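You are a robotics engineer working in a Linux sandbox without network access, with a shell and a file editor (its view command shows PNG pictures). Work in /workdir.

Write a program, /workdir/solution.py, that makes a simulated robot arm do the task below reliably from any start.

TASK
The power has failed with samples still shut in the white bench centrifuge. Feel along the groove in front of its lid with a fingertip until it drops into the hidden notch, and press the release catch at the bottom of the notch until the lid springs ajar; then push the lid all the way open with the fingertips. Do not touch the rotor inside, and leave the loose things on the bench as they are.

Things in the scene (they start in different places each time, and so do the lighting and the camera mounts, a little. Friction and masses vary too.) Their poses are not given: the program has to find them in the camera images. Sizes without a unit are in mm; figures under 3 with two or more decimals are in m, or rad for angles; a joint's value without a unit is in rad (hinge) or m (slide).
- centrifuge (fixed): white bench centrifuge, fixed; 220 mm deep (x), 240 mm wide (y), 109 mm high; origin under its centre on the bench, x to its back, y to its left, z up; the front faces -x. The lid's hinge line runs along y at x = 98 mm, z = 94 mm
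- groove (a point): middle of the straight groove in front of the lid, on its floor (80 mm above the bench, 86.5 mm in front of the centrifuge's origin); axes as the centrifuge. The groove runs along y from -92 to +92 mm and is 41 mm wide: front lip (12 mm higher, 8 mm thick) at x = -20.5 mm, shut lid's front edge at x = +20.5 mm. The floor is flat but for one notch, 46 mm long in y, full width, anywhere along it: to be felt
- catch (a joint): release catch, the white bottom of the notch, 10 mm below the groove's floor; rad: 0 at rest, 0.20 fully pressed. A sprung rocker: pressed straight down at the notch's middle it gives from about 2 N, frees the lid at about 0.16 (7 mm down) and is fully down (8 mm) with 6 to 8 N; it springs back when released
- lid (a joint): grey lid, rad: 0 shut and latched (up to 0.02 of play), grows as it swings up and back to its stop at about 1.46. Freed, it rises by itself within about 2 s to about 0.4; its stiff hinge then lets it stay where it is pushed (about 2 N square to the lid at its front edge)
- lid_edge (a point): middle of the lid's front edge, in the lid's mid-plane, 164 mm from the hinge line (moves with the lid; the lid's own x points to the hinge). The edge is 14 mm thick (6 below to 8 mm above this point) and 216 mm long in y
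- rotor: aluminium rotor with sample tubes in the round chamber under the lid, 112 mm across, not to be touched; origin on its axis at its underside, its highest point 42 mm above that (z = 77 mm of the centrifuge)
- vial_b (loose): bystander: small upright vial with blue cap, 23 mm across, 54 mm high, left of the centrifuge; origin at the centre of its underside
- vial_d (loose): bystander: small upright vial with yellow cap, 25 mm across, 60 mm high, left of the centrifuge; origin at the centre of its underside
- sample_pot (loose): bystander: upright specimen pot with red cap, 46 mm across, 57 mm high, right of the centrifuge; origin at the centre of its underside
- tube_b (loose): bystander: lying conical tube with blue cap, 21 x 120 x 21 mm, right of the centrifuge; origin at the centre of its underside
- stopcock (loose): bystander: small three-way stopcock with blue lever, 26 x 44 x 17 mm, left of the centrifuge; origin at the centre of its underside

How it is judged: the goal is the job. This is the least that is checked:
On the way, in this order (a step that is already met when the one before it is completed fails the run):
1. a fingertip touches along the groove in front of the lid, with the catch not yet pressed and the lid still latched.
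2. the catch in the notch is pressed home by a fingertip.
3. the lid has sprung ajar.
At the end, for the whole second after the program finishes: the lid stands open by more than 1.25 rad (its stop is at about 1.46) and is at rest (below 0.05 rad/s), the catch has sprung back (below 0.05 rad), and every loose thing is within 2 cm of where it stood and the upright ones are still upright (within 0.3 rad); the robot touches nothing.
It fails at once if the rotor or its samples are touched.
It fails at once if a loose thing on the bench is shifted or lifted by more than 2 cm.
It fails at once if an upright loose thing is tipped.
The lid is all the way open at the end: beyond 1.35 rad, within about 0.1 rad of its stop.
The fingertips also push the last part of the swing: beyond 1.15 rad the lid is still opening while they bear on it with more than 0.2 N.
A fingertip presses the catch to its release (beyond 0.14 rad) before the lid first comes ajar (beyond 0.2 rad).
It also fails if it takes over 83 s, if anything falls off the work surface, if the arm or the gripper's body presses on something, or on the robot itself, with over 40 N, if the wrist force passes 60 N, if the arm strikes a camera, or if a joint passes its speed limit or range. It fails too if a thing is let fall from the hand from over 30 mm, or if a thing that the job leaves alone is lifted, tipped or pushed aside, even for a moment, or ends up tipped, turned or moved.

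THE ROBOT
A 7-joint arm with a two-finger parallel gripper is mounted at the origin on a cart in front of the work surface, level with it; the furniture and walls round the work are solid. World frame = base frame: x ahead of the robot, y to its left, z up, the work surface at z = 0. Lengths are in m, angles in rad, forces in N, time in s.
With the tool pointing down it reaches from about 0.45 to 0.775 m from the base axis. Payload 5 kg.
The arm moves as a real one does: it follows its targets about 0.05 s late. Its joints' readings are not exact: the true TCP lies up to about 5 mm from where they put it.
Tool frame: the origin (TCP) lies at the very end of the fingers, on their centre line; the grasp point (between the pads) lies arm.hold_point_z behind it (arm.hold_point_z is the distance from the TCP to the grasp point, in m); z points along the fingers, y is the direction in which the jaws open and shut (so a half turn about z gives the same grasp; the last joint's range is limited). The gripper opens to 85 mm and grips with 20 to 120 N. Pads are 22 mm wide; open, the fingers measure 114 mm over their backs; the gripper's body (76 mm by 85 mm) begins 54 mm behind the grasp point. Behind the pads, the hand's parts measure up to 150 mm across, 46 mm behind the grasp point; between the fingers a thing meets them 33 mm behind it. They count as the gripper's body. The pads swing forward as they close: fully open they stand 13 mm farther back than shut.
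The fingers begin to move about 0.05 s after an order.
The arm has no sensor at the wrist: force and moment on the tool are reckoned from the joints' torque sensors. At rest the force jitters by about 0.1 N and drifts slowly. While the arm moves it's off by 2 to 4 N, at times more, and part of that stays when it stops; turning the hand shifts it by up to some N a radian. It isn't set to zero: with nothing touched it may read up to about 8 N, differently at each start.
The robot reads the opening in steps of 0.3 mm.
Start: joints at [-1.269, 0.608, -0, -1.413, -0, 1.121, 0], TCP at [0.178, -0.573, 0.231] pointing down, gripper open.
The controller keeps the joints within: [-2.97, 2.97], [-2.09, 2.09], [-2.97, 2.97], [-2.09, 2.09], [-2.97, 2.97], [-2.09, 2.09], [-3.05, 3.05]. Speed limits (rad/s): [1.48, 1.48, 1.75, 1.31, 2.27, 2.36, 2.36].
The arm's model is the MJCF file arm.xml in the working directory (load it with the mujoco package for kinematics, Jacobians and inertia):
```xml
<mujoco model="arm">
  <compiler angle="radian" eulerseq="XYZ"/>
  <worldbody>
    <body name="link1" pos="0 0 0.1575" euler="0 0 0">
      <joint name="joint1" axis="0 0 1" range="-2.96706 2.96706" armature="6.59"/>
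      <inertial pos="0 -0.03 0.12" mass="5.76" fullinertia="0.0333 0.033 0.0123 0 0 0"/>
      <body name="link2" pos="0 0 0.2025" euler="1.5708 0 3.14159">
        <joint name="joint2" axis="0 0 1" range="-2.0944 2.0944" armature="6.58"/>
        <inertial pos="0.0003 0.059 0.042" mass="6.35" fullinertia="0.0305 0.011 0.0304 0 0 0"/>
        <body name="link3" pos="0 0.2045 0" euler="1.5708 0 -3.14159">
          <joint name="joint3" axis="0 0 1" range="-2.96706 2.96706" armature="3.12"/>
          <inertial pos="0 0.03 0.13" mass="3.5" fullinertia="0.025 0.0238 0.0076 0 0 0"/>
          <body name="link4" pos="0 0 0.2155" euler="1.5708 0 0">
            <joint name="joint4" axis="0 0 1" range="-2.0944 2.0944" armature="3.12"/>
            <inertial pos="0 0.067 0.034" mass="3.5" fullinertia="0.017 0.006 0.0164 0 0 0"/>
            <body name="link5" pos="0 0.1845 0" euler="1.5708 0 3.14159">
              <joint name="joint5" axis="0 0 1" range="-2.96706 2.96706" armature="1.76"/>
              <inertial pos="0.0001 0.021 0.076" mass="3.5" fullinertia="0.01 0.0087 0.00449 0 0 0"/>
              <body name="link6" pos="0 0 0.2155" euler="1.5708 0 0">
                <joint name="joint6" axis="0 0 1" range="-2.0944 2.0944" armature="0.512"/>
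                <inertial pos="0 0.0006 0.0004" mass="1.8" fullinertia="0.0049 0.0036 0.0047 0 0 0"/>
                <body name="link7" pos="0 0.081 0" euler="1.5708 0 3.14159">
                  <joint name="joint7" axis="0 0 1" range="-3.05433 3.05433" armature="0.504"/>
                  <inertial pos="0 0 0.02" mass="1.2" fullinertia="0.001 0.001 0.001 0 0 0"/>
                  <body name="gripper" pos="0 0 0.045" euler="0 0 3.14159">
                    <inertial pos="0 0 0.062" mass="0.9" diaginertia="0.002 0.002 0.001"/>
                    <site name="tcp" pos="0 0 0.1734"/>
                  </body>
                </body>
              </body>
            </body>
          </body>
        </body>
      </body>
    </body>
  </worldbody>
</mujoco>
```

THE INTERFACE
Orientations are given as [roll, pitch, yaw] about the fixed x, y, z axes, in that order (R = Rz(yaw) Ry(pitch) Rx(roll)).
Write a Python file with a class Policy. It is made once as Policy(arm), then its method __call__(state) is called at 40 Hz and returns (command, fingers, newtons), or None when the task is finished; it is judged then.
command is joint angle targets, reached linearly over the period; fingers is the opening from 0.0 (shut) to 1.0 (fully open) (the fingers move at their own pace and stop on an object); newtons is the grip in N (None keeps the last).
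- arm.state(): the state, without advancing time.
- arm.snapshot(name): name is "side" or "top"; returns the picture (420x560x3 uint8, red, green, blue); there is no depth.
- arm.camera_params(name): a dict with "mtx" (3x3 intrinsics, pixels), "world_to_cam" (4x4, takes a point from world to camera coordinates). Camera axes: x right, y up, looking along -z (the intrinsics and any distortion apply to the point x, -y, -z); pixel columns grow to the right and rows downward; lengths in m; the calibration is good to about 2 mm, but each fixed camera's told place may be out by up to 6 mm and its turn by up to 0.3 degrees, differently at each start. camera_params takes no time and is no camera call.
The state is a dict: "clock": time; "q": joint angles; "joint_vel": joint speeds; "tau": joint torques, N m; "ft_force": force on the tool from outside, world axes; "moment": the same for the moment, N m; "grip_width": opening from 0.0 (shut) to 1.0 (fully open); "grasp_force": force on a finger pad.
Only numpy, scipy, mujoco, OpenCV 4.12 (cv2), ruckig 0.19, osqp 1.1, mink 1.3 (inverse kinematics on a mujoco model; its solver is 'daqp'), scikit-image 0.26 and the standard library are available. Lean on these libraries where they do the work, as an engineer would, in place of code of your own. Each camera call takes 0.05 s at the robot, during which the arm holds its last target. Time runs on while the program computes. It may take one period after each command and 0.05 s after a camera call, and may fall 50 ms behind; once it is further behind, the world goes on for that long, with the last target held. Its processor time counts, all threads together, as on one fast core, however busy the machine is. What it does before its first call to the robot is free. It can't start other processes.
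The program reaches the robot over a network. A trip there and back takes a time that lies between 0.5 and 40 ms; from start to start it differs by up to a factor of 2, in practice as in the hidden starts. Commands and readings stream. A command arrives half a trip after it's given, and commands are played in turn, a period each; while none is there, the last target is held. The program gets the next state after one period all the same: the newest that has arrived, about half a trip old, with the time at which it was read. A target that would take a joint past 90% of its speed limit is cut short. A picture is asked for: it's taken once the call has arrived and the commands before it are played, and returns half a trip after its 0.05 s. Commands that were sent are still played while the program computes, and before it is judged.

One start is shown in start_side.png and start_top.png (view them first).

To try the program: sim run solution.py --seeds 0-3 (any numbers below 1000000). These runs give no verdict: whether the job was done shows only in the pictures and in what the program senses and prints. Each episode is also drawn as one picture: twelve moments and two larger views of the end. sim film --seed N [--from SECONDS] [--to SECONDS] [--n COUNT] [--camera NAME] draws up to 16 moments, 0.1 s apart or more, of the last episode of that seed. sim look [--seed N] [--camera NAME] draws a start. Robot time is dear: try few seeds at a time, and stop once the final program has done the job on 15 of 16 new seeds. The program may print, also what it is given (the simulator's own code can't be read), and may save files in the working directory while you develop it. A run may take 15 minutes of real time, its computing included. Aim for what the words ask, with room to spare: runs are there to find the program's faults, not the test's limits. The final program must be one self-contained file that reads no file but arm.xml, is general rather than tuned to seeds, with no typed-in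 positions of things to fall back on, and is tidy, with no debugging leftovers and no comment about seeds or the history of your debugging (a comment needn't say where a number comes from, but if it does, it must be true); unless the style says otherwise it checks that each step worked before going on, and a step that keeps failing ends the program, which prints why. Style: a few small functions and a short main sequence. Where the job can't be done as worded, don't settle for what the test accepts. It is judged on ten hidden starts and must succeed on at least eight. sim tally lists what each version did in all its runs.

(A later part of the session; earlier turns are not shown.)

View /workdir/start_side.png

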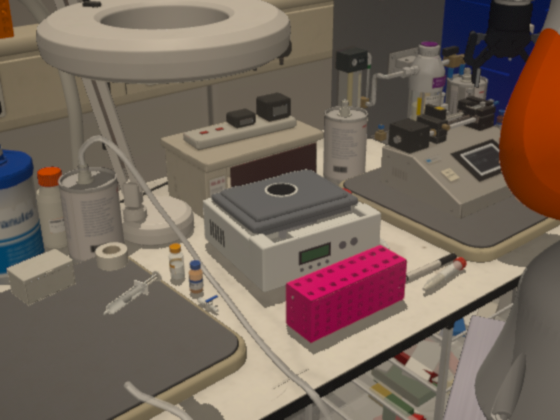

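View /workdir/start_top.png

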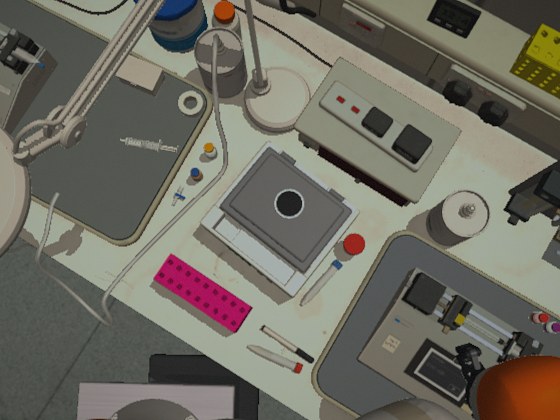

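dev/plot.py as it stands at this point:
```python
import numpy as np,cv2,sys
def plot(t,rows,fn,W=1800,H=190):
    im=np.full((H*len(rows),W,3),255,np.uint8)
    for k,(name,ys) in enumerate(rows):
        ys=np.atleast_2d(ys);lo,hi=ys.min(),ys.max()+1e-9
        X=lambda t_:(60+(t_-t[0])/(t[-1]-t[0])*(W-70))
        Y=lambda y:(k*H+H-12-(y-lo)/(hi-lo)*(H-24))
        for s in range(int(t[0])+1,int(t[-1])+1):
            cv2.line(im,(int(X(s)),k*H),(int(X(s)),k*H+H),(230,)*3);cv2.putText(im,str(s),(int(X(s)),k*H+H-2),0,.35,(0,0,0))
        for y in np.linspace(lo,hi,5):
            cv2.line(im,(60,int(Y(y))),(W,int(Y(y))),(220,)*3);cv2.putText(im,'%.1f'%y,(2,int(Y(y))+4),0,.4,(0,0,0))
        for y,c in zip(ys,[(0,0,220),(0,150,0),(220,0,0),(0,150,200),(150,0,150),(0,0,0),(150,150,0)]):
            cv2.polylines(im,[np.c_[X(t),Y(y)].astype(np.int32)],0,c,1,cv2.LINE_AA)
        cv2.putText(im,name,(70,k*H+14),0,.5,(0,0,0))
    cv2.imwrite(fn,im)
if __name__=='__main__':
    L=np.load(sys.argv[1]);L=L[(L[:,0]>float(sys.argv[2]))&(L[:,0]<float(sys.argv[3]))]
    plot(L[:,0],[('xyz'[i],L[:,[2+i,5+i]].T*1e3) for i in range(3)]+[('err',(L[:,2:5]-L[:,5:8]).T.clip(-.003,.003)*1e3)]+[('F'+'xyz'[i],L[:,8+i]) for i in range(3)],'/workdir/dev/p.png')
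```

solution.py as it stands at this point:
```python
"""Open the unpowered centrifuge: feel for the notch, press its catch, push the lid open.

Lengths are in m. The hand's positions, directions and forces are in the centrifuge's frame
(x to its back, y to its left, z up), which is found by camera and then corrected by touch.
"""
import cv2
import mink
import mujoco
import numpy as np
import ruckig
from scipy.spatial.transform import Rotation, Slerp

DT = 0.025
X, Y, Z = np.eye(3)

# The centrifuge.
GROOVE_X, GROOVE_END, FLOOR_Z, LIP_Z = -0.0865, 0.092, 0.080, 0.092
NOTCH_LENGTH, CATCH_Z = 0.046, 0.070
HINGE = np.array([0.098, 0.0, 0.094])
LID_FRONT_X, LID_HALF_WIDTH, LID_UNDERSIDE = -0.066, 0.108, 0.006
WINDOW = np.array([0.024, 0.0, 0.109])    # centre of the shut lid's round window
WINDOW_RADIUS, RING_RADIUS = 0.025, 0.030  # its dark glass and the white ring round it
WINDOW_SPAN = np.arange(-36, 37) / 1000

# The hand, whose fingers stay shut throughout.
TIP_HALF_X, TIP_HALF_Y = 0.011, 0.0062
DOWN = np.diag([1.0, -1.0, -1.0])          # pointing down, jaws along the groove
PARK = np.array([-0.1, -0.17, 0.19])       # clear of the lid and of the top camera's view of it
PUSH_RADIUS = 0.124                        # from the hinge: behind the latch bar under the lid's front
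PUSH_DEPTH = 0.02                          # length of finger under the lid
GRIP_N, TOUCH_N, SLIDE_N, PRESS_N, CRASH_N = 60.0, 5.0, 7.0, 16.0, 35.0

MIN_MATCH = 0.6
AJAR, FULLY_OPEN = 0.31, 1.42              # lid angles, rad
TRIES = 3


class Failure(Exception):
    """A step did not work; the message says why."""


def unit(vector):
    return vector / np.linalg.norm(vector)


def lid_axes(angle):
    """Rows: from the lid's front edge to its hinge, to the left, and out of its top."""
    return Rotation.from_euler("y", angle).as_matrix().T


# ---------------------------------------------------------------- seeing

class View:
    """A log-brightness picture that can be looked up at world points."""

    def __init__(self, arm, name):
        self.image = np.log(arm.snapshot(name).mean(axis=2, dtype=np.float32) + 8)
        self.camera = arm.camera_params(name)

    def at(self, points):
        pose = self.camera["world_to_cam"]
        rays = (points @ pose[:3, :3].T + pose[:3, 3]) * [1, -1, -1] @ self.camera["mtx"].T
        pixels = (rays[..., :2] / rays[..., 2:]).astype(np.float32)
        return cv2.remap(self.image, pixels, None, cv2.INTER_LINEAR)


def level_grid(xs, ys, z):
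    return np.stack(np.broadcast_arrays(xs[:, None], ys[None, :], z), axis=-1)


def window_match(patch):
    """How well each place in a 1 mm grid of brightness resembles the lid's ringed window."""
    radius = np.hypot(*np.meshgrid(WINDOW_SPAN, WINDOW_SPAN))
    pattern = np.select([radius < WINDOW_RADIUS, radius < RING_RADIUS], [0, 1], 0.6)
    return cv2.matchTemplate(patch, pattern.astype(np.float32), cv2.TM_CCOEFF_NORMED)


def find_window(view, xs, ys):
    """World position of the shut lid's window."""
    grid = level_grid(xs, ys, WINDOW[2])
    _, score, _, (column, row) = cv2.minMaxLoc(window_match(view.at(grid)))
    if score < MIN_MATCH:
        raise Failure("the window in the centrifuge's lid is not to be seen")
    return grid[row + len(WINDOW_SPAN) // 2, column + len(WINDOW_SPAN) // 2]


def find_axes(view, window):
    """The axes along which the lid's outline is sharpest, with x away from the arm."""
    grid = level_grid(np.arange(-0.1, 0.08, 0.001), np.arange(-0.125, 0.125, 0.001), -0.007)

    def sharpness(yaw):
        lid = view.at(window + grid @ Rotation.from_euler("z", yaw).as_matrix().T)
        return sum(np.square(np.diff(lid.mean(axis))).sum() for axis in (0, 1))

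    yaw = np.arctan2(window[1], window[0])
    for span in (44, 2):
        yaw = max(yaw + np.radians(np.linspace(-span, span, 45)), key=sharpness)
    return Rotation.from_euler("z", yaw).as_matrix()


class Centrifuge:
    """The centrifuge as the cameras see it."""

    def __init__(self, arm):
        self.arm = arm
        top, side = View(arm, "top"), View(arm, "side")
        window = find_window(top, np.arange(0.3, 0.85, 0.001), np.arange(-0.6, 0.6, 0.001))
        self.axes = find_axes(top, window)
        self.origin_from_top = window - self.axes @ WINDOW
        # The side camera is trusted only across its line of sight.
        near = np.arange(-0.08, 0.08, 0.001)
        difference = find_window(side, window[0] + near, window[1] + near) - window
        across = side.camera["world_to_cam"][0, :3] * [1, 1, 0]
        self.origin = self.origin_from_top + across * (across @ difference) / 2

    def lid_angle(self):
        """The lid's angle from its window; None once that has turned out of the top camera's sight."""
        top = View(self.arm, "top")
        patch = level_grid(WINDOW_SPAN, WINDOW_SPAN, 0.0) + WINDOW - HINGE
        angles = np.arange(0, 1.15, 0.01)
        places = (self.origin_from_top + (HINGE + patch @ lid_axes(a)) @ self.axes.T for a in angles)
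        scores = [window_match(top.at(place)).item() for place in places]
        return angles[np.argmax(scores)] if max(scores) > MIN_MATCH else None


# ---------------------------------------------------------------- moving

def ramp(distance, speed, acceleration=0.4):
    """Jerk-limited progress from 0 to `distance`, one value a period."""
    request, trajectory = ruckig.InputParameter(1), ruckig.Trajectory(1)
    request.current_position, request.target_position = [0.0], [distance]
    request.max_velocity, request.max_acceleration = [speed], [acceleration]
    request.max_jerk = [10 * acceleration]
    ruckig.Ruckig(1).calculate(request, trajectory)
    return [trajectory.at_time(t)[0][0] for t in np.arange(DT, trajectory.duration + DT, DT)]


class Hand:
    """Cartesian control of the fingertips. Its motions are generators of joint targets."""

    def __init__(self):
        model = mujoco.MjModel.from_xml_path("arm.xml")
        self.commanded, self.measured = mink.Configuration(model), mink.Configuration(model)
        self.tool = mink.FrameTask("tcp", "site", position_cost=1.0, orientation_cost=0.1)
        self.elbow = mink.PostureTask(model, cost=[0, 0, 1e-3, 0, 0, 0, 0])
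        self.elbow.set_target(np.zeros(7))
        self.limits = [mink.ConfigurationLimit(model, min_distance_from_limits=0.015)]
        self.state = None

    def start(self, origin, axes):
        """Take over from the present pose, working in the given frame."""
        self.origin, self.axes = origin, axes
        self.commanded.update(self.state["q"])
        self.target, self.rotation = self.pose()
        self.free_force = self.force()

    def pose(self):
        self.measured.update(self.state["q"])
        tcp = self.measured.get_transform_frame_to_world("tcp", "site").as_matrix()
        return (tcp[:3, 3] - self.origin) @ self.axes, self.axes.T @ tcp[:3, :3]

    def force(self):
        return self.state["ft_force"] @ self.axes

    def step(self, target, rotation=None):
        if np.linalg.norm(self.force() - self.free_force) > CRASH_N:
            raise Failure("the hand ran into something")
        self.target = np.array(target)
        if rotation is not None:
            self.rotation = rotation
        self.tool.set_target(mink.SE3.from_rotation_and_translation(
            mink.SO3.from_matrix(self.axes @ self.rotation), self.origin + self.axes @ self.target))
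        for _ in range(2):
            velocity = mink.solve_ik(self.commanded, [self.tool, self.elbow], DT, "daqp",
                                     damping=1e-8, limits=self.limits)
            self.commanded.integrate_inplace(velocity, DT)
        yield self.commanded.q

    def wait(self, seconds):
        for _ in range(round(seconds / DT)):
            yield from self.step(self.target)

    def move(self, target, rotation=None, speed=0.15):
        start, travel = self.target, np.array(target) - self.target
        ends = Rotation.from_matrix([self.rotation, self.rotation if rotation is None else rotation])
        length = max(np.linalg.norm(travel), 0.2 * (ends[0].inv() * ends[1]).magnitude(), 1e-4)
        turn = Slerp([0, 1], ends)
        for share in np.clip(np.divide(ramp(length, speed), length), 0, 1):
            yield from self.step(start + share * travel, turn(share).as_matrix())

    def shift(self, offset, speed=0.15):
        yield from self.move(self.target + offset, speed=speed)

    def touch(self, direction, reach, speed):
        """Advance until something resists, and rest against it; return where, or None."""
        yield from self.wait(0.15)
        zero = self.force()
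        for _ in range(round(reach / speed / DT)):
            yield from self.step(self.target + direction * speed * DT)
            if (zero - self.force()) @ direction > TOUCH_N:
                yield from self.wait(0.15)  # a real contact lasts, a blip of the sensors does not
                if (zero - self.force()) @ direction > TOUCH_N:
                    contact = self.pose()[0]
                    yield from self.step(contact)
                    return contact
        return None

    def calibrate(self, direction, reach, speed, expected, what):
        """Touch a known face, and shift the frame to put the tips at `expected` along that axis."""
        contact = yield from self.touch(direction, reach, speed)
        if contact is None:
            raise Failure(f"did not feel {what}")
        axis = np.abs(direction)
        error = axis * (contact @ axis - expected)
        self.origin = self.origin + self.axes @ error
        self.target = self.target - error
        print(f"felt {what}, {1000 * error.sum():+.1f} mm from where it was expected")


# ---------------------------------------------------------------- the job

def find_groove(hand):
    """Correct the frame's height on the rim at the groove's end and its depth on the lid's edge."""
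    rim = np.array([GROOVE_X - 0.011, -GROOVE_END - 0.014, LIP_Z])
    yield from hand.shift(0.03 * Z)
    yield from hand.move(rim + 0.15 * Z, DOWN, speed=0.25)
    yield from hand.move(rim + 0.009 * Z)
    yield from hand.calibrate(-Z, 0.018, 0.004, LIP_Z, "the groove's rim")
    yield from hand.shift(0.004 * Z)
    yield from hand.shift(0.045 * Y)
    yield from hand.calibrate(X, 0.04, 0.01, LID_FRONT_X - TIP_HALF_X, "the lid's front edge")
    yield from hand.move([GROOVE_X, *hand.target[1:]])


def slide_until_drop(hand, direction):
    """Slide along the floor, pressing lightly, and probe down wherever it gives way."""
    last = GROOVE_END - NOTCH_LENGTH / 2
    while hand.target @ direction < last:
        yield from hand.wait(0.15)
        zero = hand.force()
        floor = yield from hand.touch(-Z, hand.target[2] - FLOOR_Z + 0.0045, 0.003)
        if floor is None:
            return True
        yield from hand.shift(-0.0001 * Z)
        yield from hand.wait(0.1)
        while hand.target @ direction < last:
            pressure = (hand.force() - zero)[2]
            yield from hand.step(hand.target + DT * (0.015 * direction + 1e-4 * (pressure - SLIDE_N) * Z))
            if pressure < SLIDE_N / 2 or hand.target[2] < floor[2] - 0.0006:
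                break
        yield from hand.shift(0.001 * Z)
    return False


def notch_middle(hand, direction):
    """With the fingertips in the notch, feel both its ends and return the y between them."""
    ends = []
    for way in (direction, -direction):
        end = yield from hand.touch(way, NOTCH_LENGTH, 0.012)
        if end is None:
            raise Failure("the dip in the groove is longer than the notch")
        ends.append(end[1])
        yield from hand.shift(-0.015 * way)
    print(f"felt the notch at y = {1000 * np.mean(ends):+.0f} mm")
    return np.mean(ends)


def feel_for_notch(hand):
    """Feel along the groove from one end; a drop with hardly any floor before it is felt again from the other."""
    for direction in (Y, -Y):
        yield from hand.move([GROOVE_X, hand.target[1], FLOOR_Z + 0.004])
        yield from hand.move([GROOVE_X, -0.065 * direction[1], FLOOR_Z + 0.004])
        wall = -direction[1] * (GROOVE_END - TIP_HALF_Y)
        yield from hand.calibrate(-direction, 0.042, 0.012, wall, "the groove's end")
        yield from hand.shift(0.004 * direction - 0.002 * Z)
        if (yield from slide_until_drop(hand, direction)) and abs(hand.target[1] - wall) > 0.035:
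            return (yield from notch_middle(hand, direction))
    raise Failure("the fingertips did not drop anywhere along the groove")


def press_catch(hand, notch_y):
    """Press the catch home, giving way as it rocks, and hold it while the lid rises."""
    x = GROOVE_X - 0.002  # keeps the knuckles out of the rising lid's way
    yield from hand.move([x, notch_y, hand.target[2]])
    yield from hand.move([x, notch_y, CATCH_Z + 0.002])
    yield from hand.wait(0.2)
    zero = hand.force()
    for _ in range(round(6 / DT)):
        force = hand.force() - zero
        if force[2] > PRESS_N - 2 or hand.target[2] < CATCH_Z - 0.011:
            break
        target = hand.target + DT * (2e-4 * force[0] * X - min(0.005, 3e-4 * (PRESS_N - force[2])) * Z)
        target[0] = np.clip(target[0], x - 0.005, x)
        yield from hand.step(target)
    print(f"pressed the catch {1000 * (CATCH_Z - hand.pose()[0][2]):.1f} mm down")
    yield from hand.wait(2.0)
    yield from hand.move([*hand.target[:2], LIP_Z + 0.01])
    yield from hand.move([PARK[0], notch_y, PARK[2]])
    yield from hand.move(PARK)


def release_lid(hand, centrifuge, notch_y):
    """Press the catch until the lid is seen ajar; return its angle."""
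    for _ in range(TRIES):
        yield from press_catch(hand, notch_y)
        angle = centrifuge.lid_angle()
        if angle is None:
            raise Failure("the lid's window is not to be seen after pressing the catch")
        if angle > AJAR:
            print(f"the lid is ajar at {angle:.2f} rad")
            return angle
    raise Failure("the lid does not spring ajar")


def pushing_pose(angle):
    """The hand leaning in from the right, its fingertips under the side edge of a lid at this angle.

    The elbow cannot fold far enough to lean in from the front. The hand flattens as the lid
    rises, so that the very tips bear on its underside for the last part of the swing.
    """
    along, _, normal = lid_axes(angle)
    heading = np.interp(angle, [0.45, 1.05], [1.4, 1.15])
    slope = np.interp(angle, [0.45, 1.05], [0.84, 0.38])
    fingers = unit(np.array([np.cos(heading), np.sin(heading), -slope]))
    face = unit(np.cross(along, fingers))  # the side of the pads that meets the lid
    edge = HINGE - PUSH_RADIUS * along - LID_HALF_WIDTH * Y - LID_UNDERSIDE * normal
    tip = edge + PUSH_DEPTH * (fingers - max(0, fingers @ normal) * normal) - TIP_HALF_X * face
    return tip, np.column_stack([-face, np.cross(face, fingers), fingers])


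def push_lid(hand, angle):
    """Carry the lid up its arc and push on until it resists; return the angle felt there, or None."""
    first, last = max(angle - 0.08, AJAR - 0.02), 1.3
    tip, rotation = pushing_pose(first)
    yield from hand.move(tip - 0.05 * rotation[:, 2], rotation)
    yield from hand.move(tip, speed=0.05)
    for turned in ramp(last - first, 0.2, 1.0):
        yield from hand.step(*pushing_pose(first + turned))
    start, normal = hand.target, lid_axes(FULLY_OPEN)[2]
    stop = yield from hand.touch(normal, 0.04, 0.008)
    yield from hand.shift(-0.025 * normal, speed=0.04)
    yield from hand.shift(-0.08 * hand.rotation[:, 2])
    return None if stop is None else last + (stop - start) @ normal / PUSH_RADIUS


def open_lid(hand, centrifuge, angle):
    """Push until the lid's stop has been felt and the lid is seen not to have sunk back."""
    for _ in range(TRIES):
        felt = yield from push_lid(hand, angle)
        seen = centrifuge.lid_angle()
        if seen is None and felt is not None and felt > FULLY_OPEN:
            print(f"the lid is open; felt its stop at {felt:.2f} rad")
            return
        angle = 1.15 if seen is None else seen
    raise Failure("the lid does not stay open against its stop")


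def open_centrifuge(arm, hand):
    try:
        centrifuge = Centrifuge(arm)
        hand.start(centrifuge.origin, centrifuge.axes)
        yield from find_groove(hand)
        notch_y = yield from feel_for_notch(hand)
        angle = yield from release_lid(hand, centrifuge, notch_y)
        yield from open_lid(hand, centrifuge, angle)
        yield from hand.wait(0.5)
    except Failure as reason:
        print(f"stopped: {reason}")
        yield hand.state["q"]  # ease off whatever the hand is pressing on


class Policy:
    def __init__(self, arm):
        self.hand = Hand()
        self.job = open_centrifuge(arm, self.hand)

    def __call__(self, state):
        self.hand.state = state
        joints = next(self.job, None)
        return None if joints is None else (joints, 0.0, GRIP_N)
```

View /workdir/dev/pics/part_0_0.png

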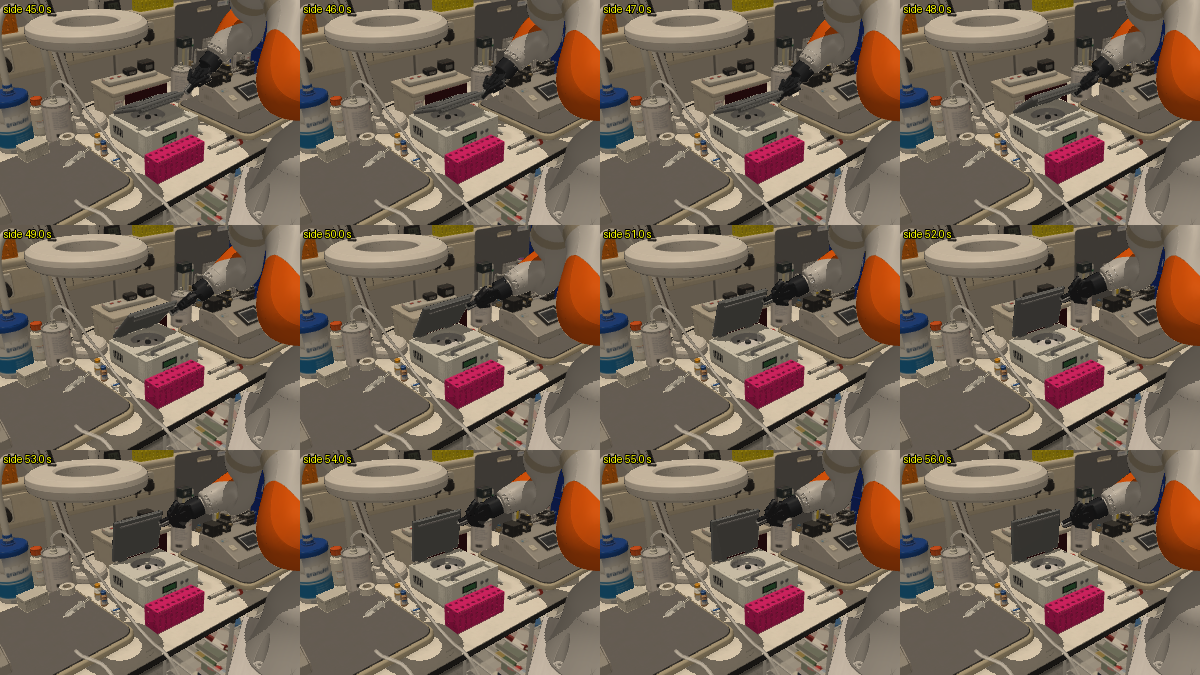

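```bash
cd /workdir; sed 's/for direction in (Y, -Y)/for direction in (-Y, Y)/' solution.py | cat - dev/hook.py > dev/t2.py; sim run dev/t2.py --seeds 7-7; cd dev; python plot.py runs/4.npy 5 99
```

View /workdir/dev/p.png

```text
seed 7: ran (65.47 s, 0.41 s of it while the program computed)
  peaks (forces smoothed over 0.04 s; joint_speed as a share of its limit): {'wrist_N': 16.53, 'joint_speed': 0.38}
  printed:
    felt the groove's rim, -2.2 mm from where it was expected
    felt the lid's front edge, -2.0 mm from where it was expected
    felt the groove's end, -9.5 mm from where it was expected
    felt the groove's end, +10.4 mm from where it was expected
    felt the notch at y = +60 mm
    pressed the catch 8.6 mm down
    the lid is ajar at 0.42 rad
    the lid is open; felt its stop at 1.52 rad
    log 4 q4 -1.989
seed 7 drawn, picture: /workdir/pics/film_18_7.png
1 run
```

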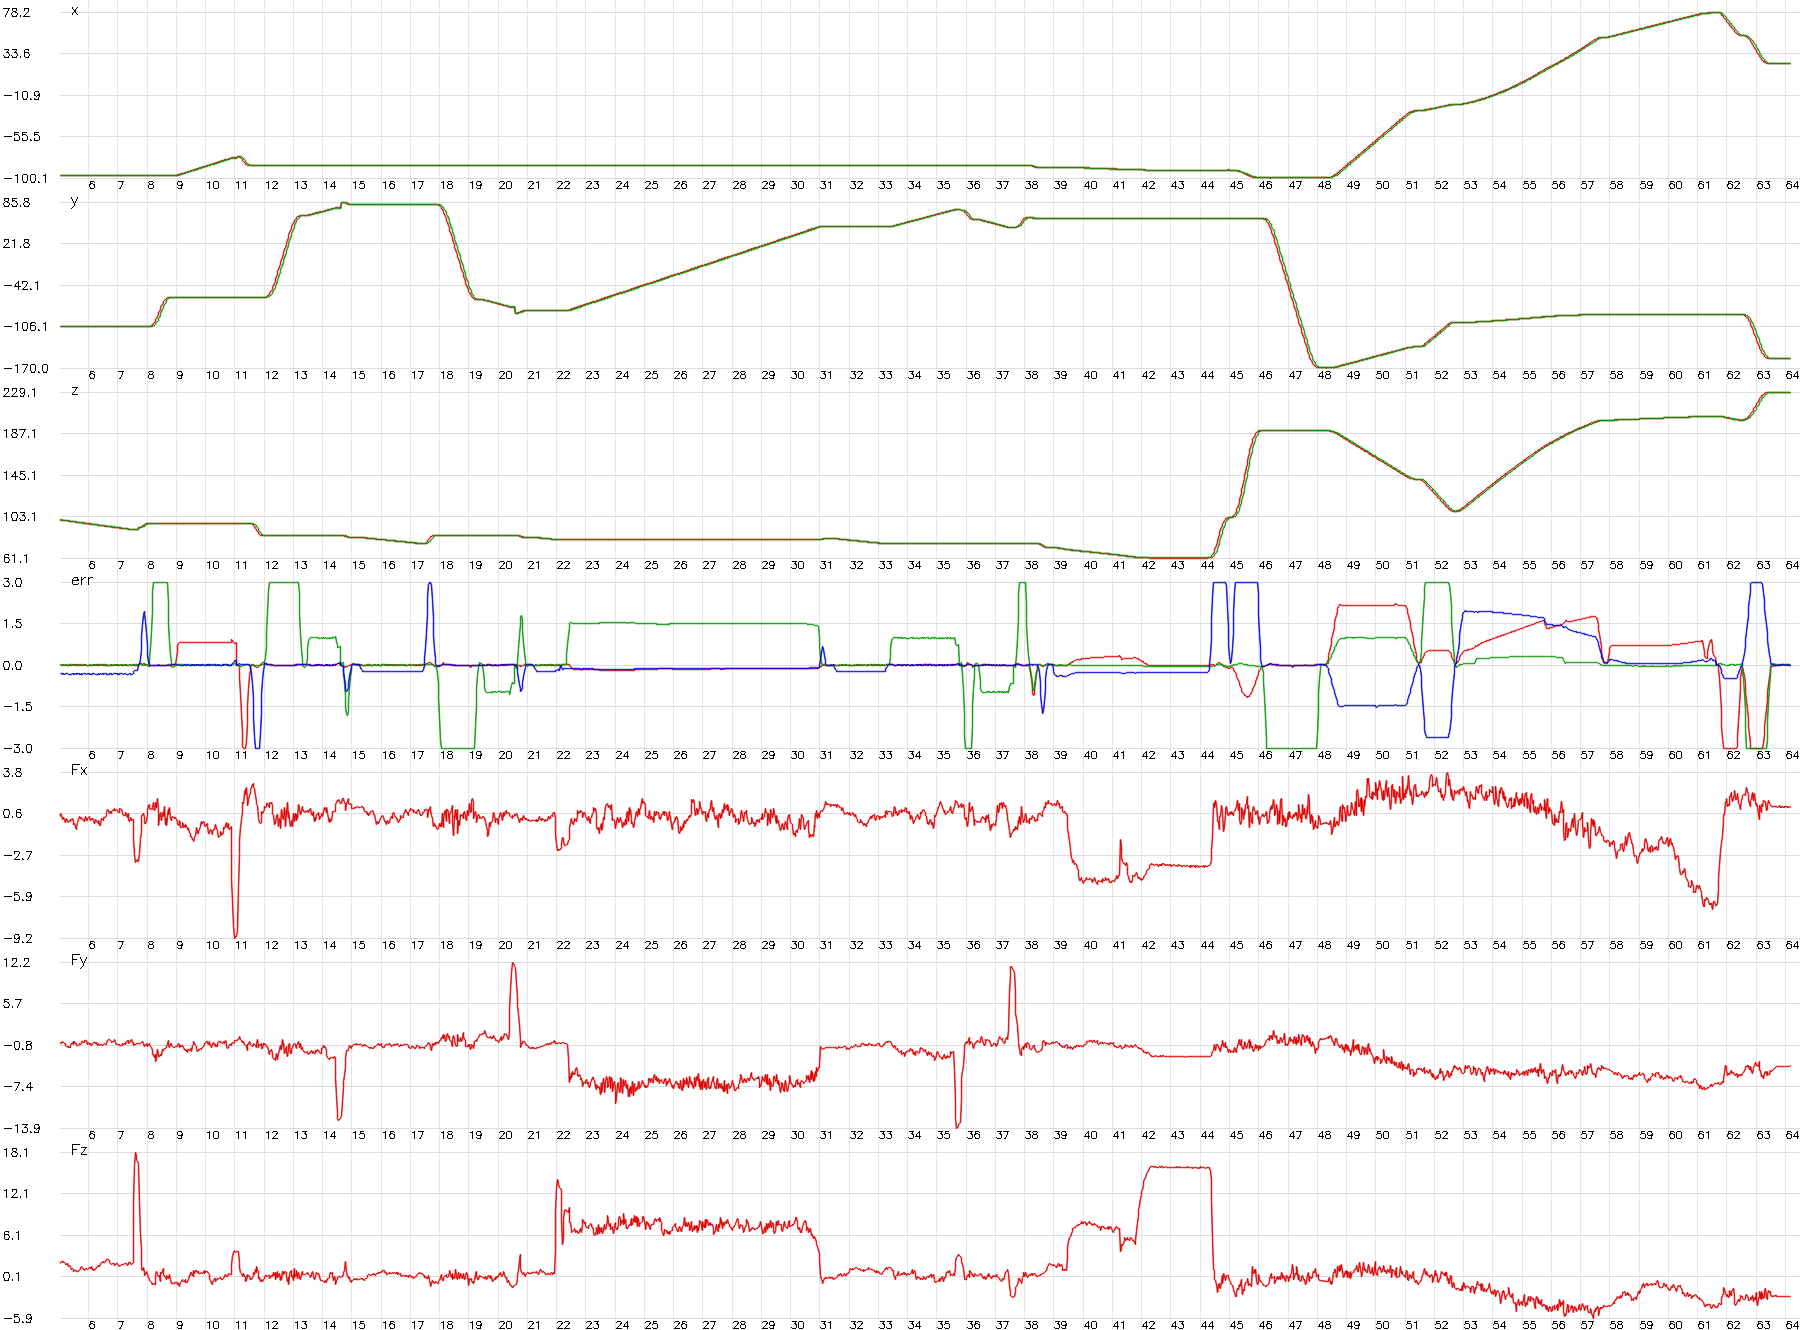

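```bash
cd /workdir; python - <<'E'
s=open('solution.py').read()
def rep(a,b):
    global s
    assert s.count(a)==1,a
    s=s.replace(a,b)
rep("TIP_HALF_X, TIP_HALF_Y = 0.011, 0.0062\n","TIP_HALF_X, TIP_HALF_Y = 0.011, 0.0114     # where they meet the lid's edge and the groove's ends\n")
rep("PUSH_DEPTH = 0.02 ","PUSH_DEPTH = 0.022")
rep("0.109])    #","0.109])     #")
rep("shift(0.045 * Y)","shift(0.048 * Y)")
rep("-0.065 * direction[1]","-0.058 * direction[1]")
rep('"""Feel along the groove from one end; a drop with hardly any floor before it is felt again from the other."""','"""Feel along the groove from one end, or from the other if there was hardly any floor to feel."""')
open('solution.py','w').write(s)
E
sim run solution.py --seeds 100-103
```

```text
seed 100: ran (56.35 s, 0.39 s of it while the program computed)
  peaks (forces smoothed over 0.04 s; joint_speed as a share of its limit): {'wrist_N': 15.16, 'joint_speed': 0.35}
  printed:
    felt the groove's rim, -2.3 mm from where it was expected
    felt the lid's front edge, -5.4 mm from where it was expected
    felt the groove's end, +2.8 mm from where it was expected
    felt the notch at y = +23 mm
    pressed the catch 8.1 mm down
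    the lid is ajar at 0.42 rad
    the lid is open; felt its stop at 1.52 rad
seed 101: ran (59.49 s, 0.38 s of it while the program computed)
  peaks (forces smoothed over 0.04 s; joint_speed as a share of its limit): {'wrist_N': 14.45, 'joint_speed': 0.32}
  printed:
    felt the groove's rim, -2.4 mm from where it was expected
    felt the lid's front edge, -1.4 mm from where it was expected
    felt the groove's end, -2.5 mm from where it was expected
    felt the notch at y = +65 mm
    pressed the catch 8.1 mm down
    the lid is ajar at 0.42 rad
    the lid is open; felt its stop at 1.51 rad
seed 102: ran (57.67 s, 0.38 s of it while the program computed)
  peaks (forces smoothed over 0.04 s; joint_speed as a share of its limit): {'wrist_N': 14.84, 'joint_speed': 0.33}
  printed:
    felt the groove's rim, -2.3 mm from where it was expected
    felt the lid's front edge, -1.9 mm from where it was expected
    felt the groove's end, -5.7 mm from where it was expected
    felt the notch at y = +23 mm
    pressed the catch 8.1 mm down
    the lid is ajar at 0.43 rad
    the lid is open; felt its stop at 1.51 rad
seed 103: ran (55.09 s, 0.4 s of it while the program computed)
  peaks (forces smoothed over 0.04 s; joint_speed as a share of its limit): {'wrist_N': 16.19, 'joint_speed': 0.35}
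  printed:
    felt the groove's rim, -2.3 mm from where it was expected
    felt the lid's front edge, +6.7 mm from where it was expected
    felt the groove's end, -10.5 mm from where it was expected
    felt the notch at y = -23 mm
    pressed the catch 8.1 mm down
    the lid is ajar at 0.42 rad
    the lid is open; felt its stop at 1.49 rad
seed 100 drawn, picture: /workdir/pics/film_22_100.png
seed 101 drawn, picture: /workdir/pics/film_22_101.png
seed 102 drawn, picture: /workdir/pics/film_22_102.png
seed 103 drawn, picture: /workdir/pics/film_22_103.png
4 run
```

View /workdir/pics/film_22_103.png

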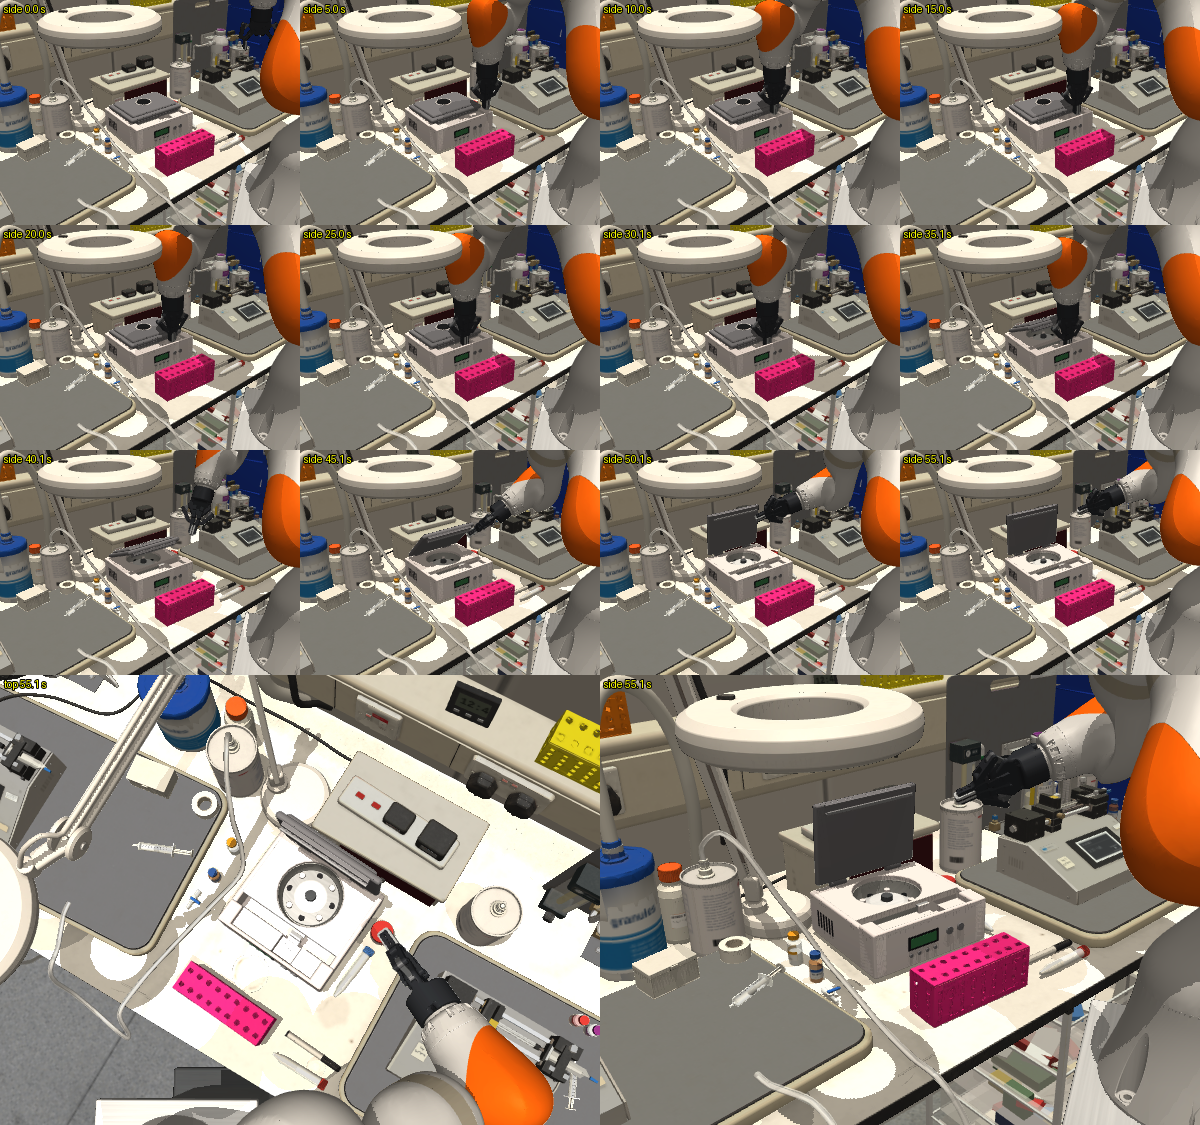

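```bash
cd /workdir; sim run solution.py --seeds 104-109 | grep -v drawn
```

```text
seed 104: ran (59.59 s, 0.4 s of it while the program computed)
  peaks (forces smoothed over 0.04 s; joint_speed as a share of its limit): {'wrist_N': 16.1, 'joint_speed': 0.36}
  printed:
    felt the groove's rim, -2.3 mm from where it was expected
    felt the lid's front edge, +4.1 mm from where it was expected
    felt the groove's end, -0.5 mm from where it was expected
    felt the notch at y = +65 mm
    pressed the catch 8.3 mm down
    the lid is ajar at 0.42 rad
    the lid is open; felt its stop at 1.52 rad
seed 105: ran (54.22 s, 0.41 s of it while the program computed)
  peaks (forces smoothed over 0.04 s; joint_speed as a share of its limit): {'wrist_N': 14.62, 'joint_speed': 0.33}
  printed:
    felt the groove's rim, -2.3 mm from where it was expected
    felt the lid's front edge, +1.8 mm from where it was expected
    felt the groove's end, -9.0 mm from where it was expected
    felt the notch at y = -23 mm
    pressed the catch 8.0 mm down
    the lid is ajar at 0.42 rad
    the lid is open; felt its stop at 1.50 rad
seed 106: ran (53.43 s, 0.38 s of it while the program computed)
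  peaks (forces smoothed over 0.04 s; joint_speed as a share of its limit): {'wrist_N': 16.34, 'joint_speed': 0.35}
  printed:
    felt the groove's rim, -2.3 mm from where it was expected
    felt the lid's front edge, -1.7 mm from where it was expected
    felt the groove's end, +0.1 mm from where it was expected
    felt the notch at y = -23 mm
    pressed the catch 8.1 mm down
    the lid is ajar at 0.43 rad
    the lid is open; felt its stop at 1.51 rad
seed 107: ran (58.84 s, 0.41 s of it while the program computed)
  peaks (forces smoothed over 0.04 s; joint_speed as a share of its limit): {'wrist_N': 16.96, 'joint_speed': 0.33}
  printed:
    felt the groove's rim, -2.3 mm from where it was expected
    felt the lid's front edge, -5.4 mm from where it was expected
    felt the groove's end, -1.9 mm from where it was expected
    felt the notch at y = +65 mm
    pressed the catch 8.3 mm down
    the lid is ajar at 0.42 rad
    the lid is open; felt its stop at 1.52 rad
seed 108: ran (59.37 s, 0.34 s of it while the program computed)
  peaks (forces smoothed over 0.04 s; joint_speed as a share of its limit): {'wrist_N': 14.52, 'joint_speed': 0.35}
  printed:
    felt the groove's rim, -2.3 mm from where it was expected
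    felt the lid's front edge, -5.0 mm from where it was expected
    felt the groove's end, -1.1 mm from where it was expected
    felt the notch at y = +65 mm
    pressed the catch 8.2 mm down
    the lid is ajar at 0.42 rad
    the lid is open; felt its stop at 1.52 rad
seed 109: ran (56.61 s, 0.38 s of it while the program computed)
  peaks (forces smoothed over 0.04 s; joint_speed as a share of its limit): {'wrist_N': 15.22, 'joint_speed': 0.36}
  printed:
    felt the groove's rim, -2.2 mm from where it was expected
    felt the lid's front edge, -4.3 mm from where it was expected
    felt the groove's end, +4.3 mm from where it was expected
    felt the notch at y = +23 mm
    pressed the catch 8.3 mm down
    the lid is ajar at 0.43 rad
    the lid is open; felt its stop at 1.51 rad
6 run
```

```bash
cd /workdir; sim run solution.py --seeds 110-115 | grep -v drawn; sim tally; python -c "
import cv2,glob,numpy as np
T=[]
for s in range(100,116):
    im=cv2.imread(glob.glob('pics/film_*_%d.png'%s)[0])
    T.append(np.hstack([im[790:1020,170:420],im[770:1000,770:1010]]))
cv2.imwrite('dev/m.png',np.vstack([np.hstack(T[i:i+4]) for i in range(0,16,4)]))"
```

View /workdir/dev/m.png

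```text
seed 110: ran (65.1 s, 0.39 s of it while the program computed)
  peaks (forces smoothed over 0.04 s; joint_speed as a share of its limit): {'wrist_N': 14.94, 'joint_speed': 0.37}
  printed:
    felt the groove's rim, -2.2 mm from where it was expected
    felt the lid's front edge, +4.4 mm from where it was expected
    felt the groove's end, +1.0 mm from where it was expected
    felt the groove's end, -0.1 mm from where it was expected
    felt the notch at y = -65 mm
    pressed the catch 8.1 mm down
    the lid is ajar at 0.43 rad
    the lid is open; felt its stop at 1.49 rad
seed 111: ran (52.92 s, 0.38 s of it while the program computed)
  peaks (forces smoothed over 0.04 s; joint_speed as a share of its limit): {'wrist_N': 15.42, 'joint_speed': 0.33}
  printed:
    felt the groove's rim, -2.4 mm from where it was expected
    felt the lid's front edge, -4.4 mm from where it was expected
    felt the groove's end, +0.6 mm from where it was expected
    felt the notch at y = -23 mm
    pressed the catch 8.0 mm down
    the lid is ajar at 0.42 rad
    the lid is open; felt its stop at 1.51 rad
seed 112: ran (54.48 s, 0.38 s of it while the program computed)
  peaks (forces smoothed over 0.04 s; joint_speed as a share of its limit): {'wrist_N': 15.58, 'joint_speed': 0.36}
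  printed:
    felt the groove's rim, -2.3 mm from where it was expected
    felt the lid's front edge, +3.5 mm from where it was expected
    felt the groove's end, -4.9 mm from where it was expected
    felt the notch at y = -23 mm
    pressed the catch 8.1 mm down
    the lid is ajar at 0.42 rad
    the lid is open; felt its stop at 1.52 rad
seed 113: ran (54.29 s, 0.39 s of it while the program computed)
  peaks (forces smoothed over 0.04 s; joint_speed as a share of its limit): {'wrist_N': 16.72, 'joint_speed': 0.33}
  printed:
    felt the groove's rim, -2.3 mm from where it was expected
    felt the lid's front edge, -4.7 mm from where it was expected
    felt the groove's end, -9.7 mm from where it was expected
    felt the notch at y = -23 mm
    pressed the catch 7.9 mm down
    the lid is ajar at 0.43 rad
    the lid is open; felt its stop at 1.52 rad
seed 114: ran (57.08 s, 0.39 s of it while the program computed)
  peaks (forces smoothed over 0.04 s; joint_speed as a share of its limit): {'wrist_N': 15.21, 'joint_speed': 0.34}
  printed:
    felt the groove's rim, -2.3 mm from where it was expected
    felt the lid's front edge, +0.4 mm from where it was expected
    felt the groove's end, +1.6 mm from where it was expected
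    felt the notch at y = +23 mm
    pressed the catch 8.2 mm down
    the lid is ajar at 0.42 rad
    the lid is open; felt its stop at 1.51 rad
seed 115: ran (59.22 s, 0.36 s of it while the program computed)
  peaks (forces smoothed over 0.04 s; joint_speed as a share of its limit): {'wrist_N': 14.4, 'joint_speed': 0.32}
  printed:
    felt the groove's rim, -2.4 mm from where it was expected
    felt the lid's front edge, +0.3 mm from where it was expected
    felt the groove's end, -0.9 mm from where it was expected
    felt the notch at y = +65 mm
    pressed the catch 8.1 mm down
    the lid is ajar at 0.42 rad
    the lid is open; felt its stop at 1.50 rad
6 run
version 1, dev/grab.py: 1 runs, on seeds 0; peak wrist force 0 N, highest fall 0 mm, largest shift of a thing to be left alone 0 mm
version 2, dev/grab.py: 11 runs, on seeds 1-11; peak wrist force 0 N, highest fall 0 mm, largest shift of a thing to be left alone 0 mm
version 3, dev/e1.py: 1 runs, on seeds 1; peak wrist force 22 N, highest fall 0 mm, largest shift of a thing to be left alone 0 mm
version 4, dev/t.py: 1 runs, on seeds 1; peak wrist force 15 N, highest fall 0 mm, largest shift of a thing to be left alone 0 mm
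version 5, dev/t.py: 1 runs, on seeds 2; peak wrist force 15 N, highest fall 0 mm, largest shift of a thing to be left alone 0 mm
version 6, dev/t.py: 1 runs, on seeds 0; peak wrist force 18 N, highest fall 0 mm, largest shift of a thing to be left alone 0 mm
version 7, dev/t.py: 1 runs, on seeds 0; peak wrist force 18 N, highest fall 0 mm, largest shift of a thing to be left alone 0 mm
version 8, dev/t2.py: 1 runs, on seeds 7; peak wrist force 16 N, highest fall 0 mm, largest shift of a thing to be left alone 0 mm
version 9, solution.py as it stands: 16 runs, on seeds 100-115; peak wrist force 17 N, highest fall 0 mm, largest shift of a thing to be left alone 0 mm
```

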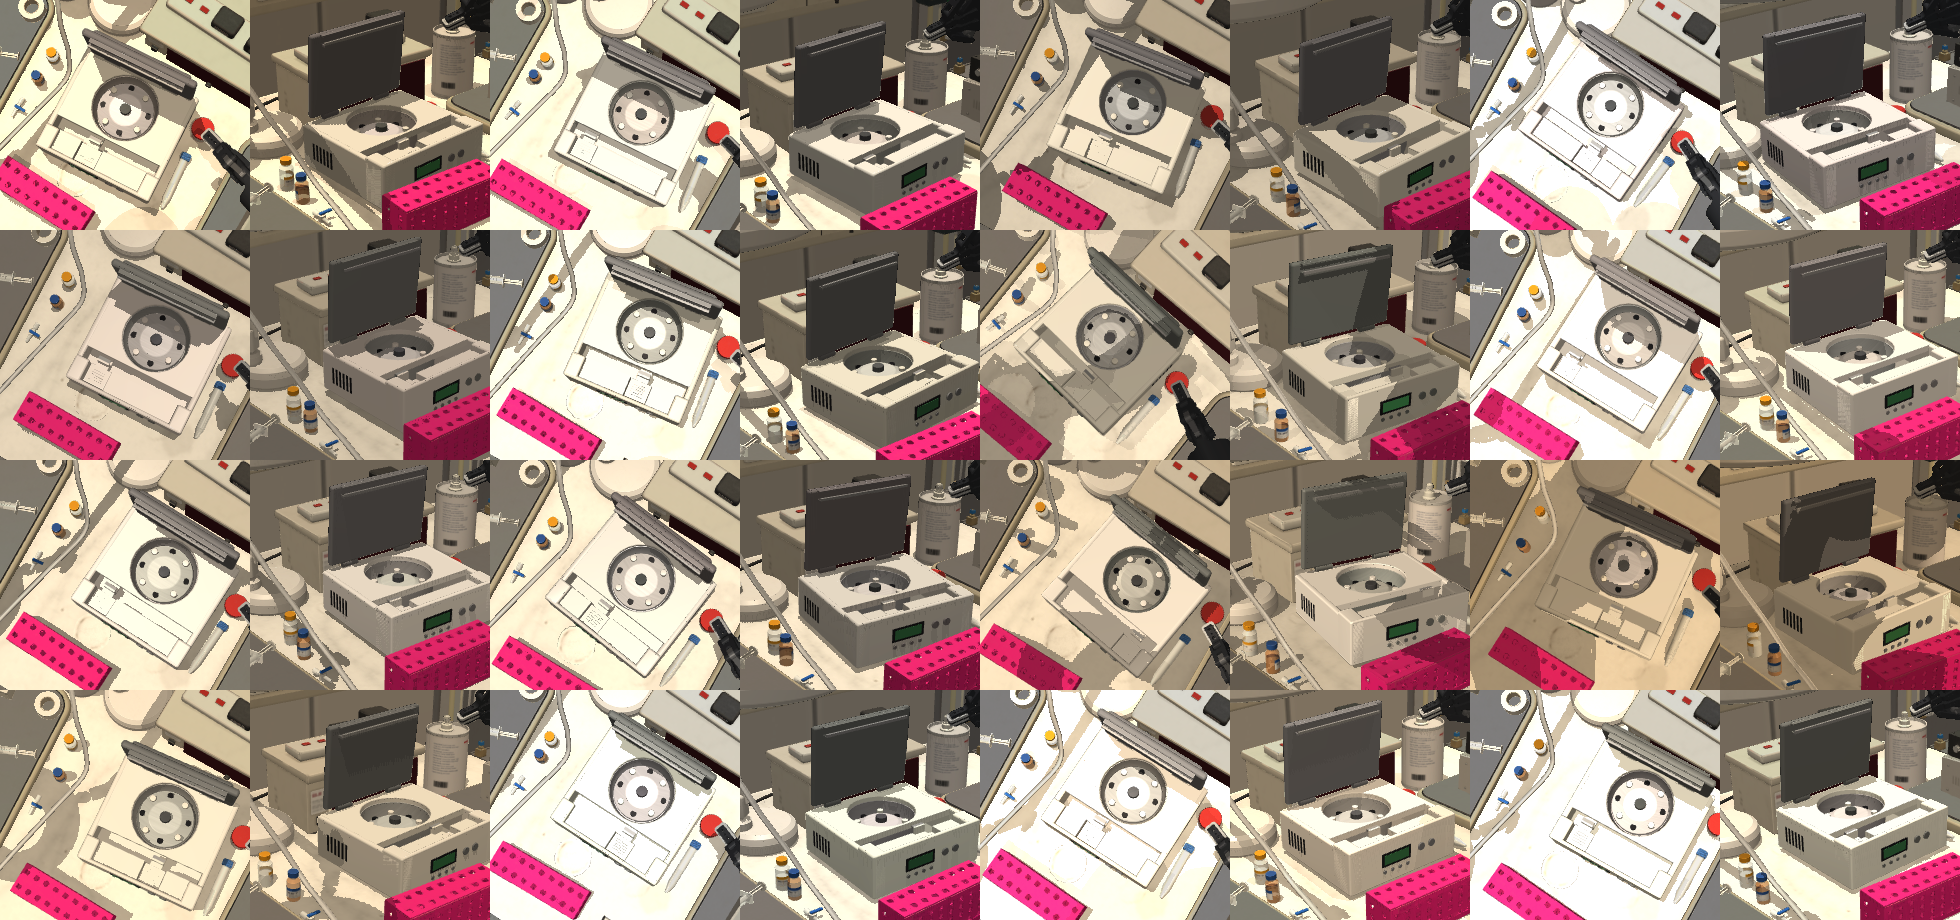

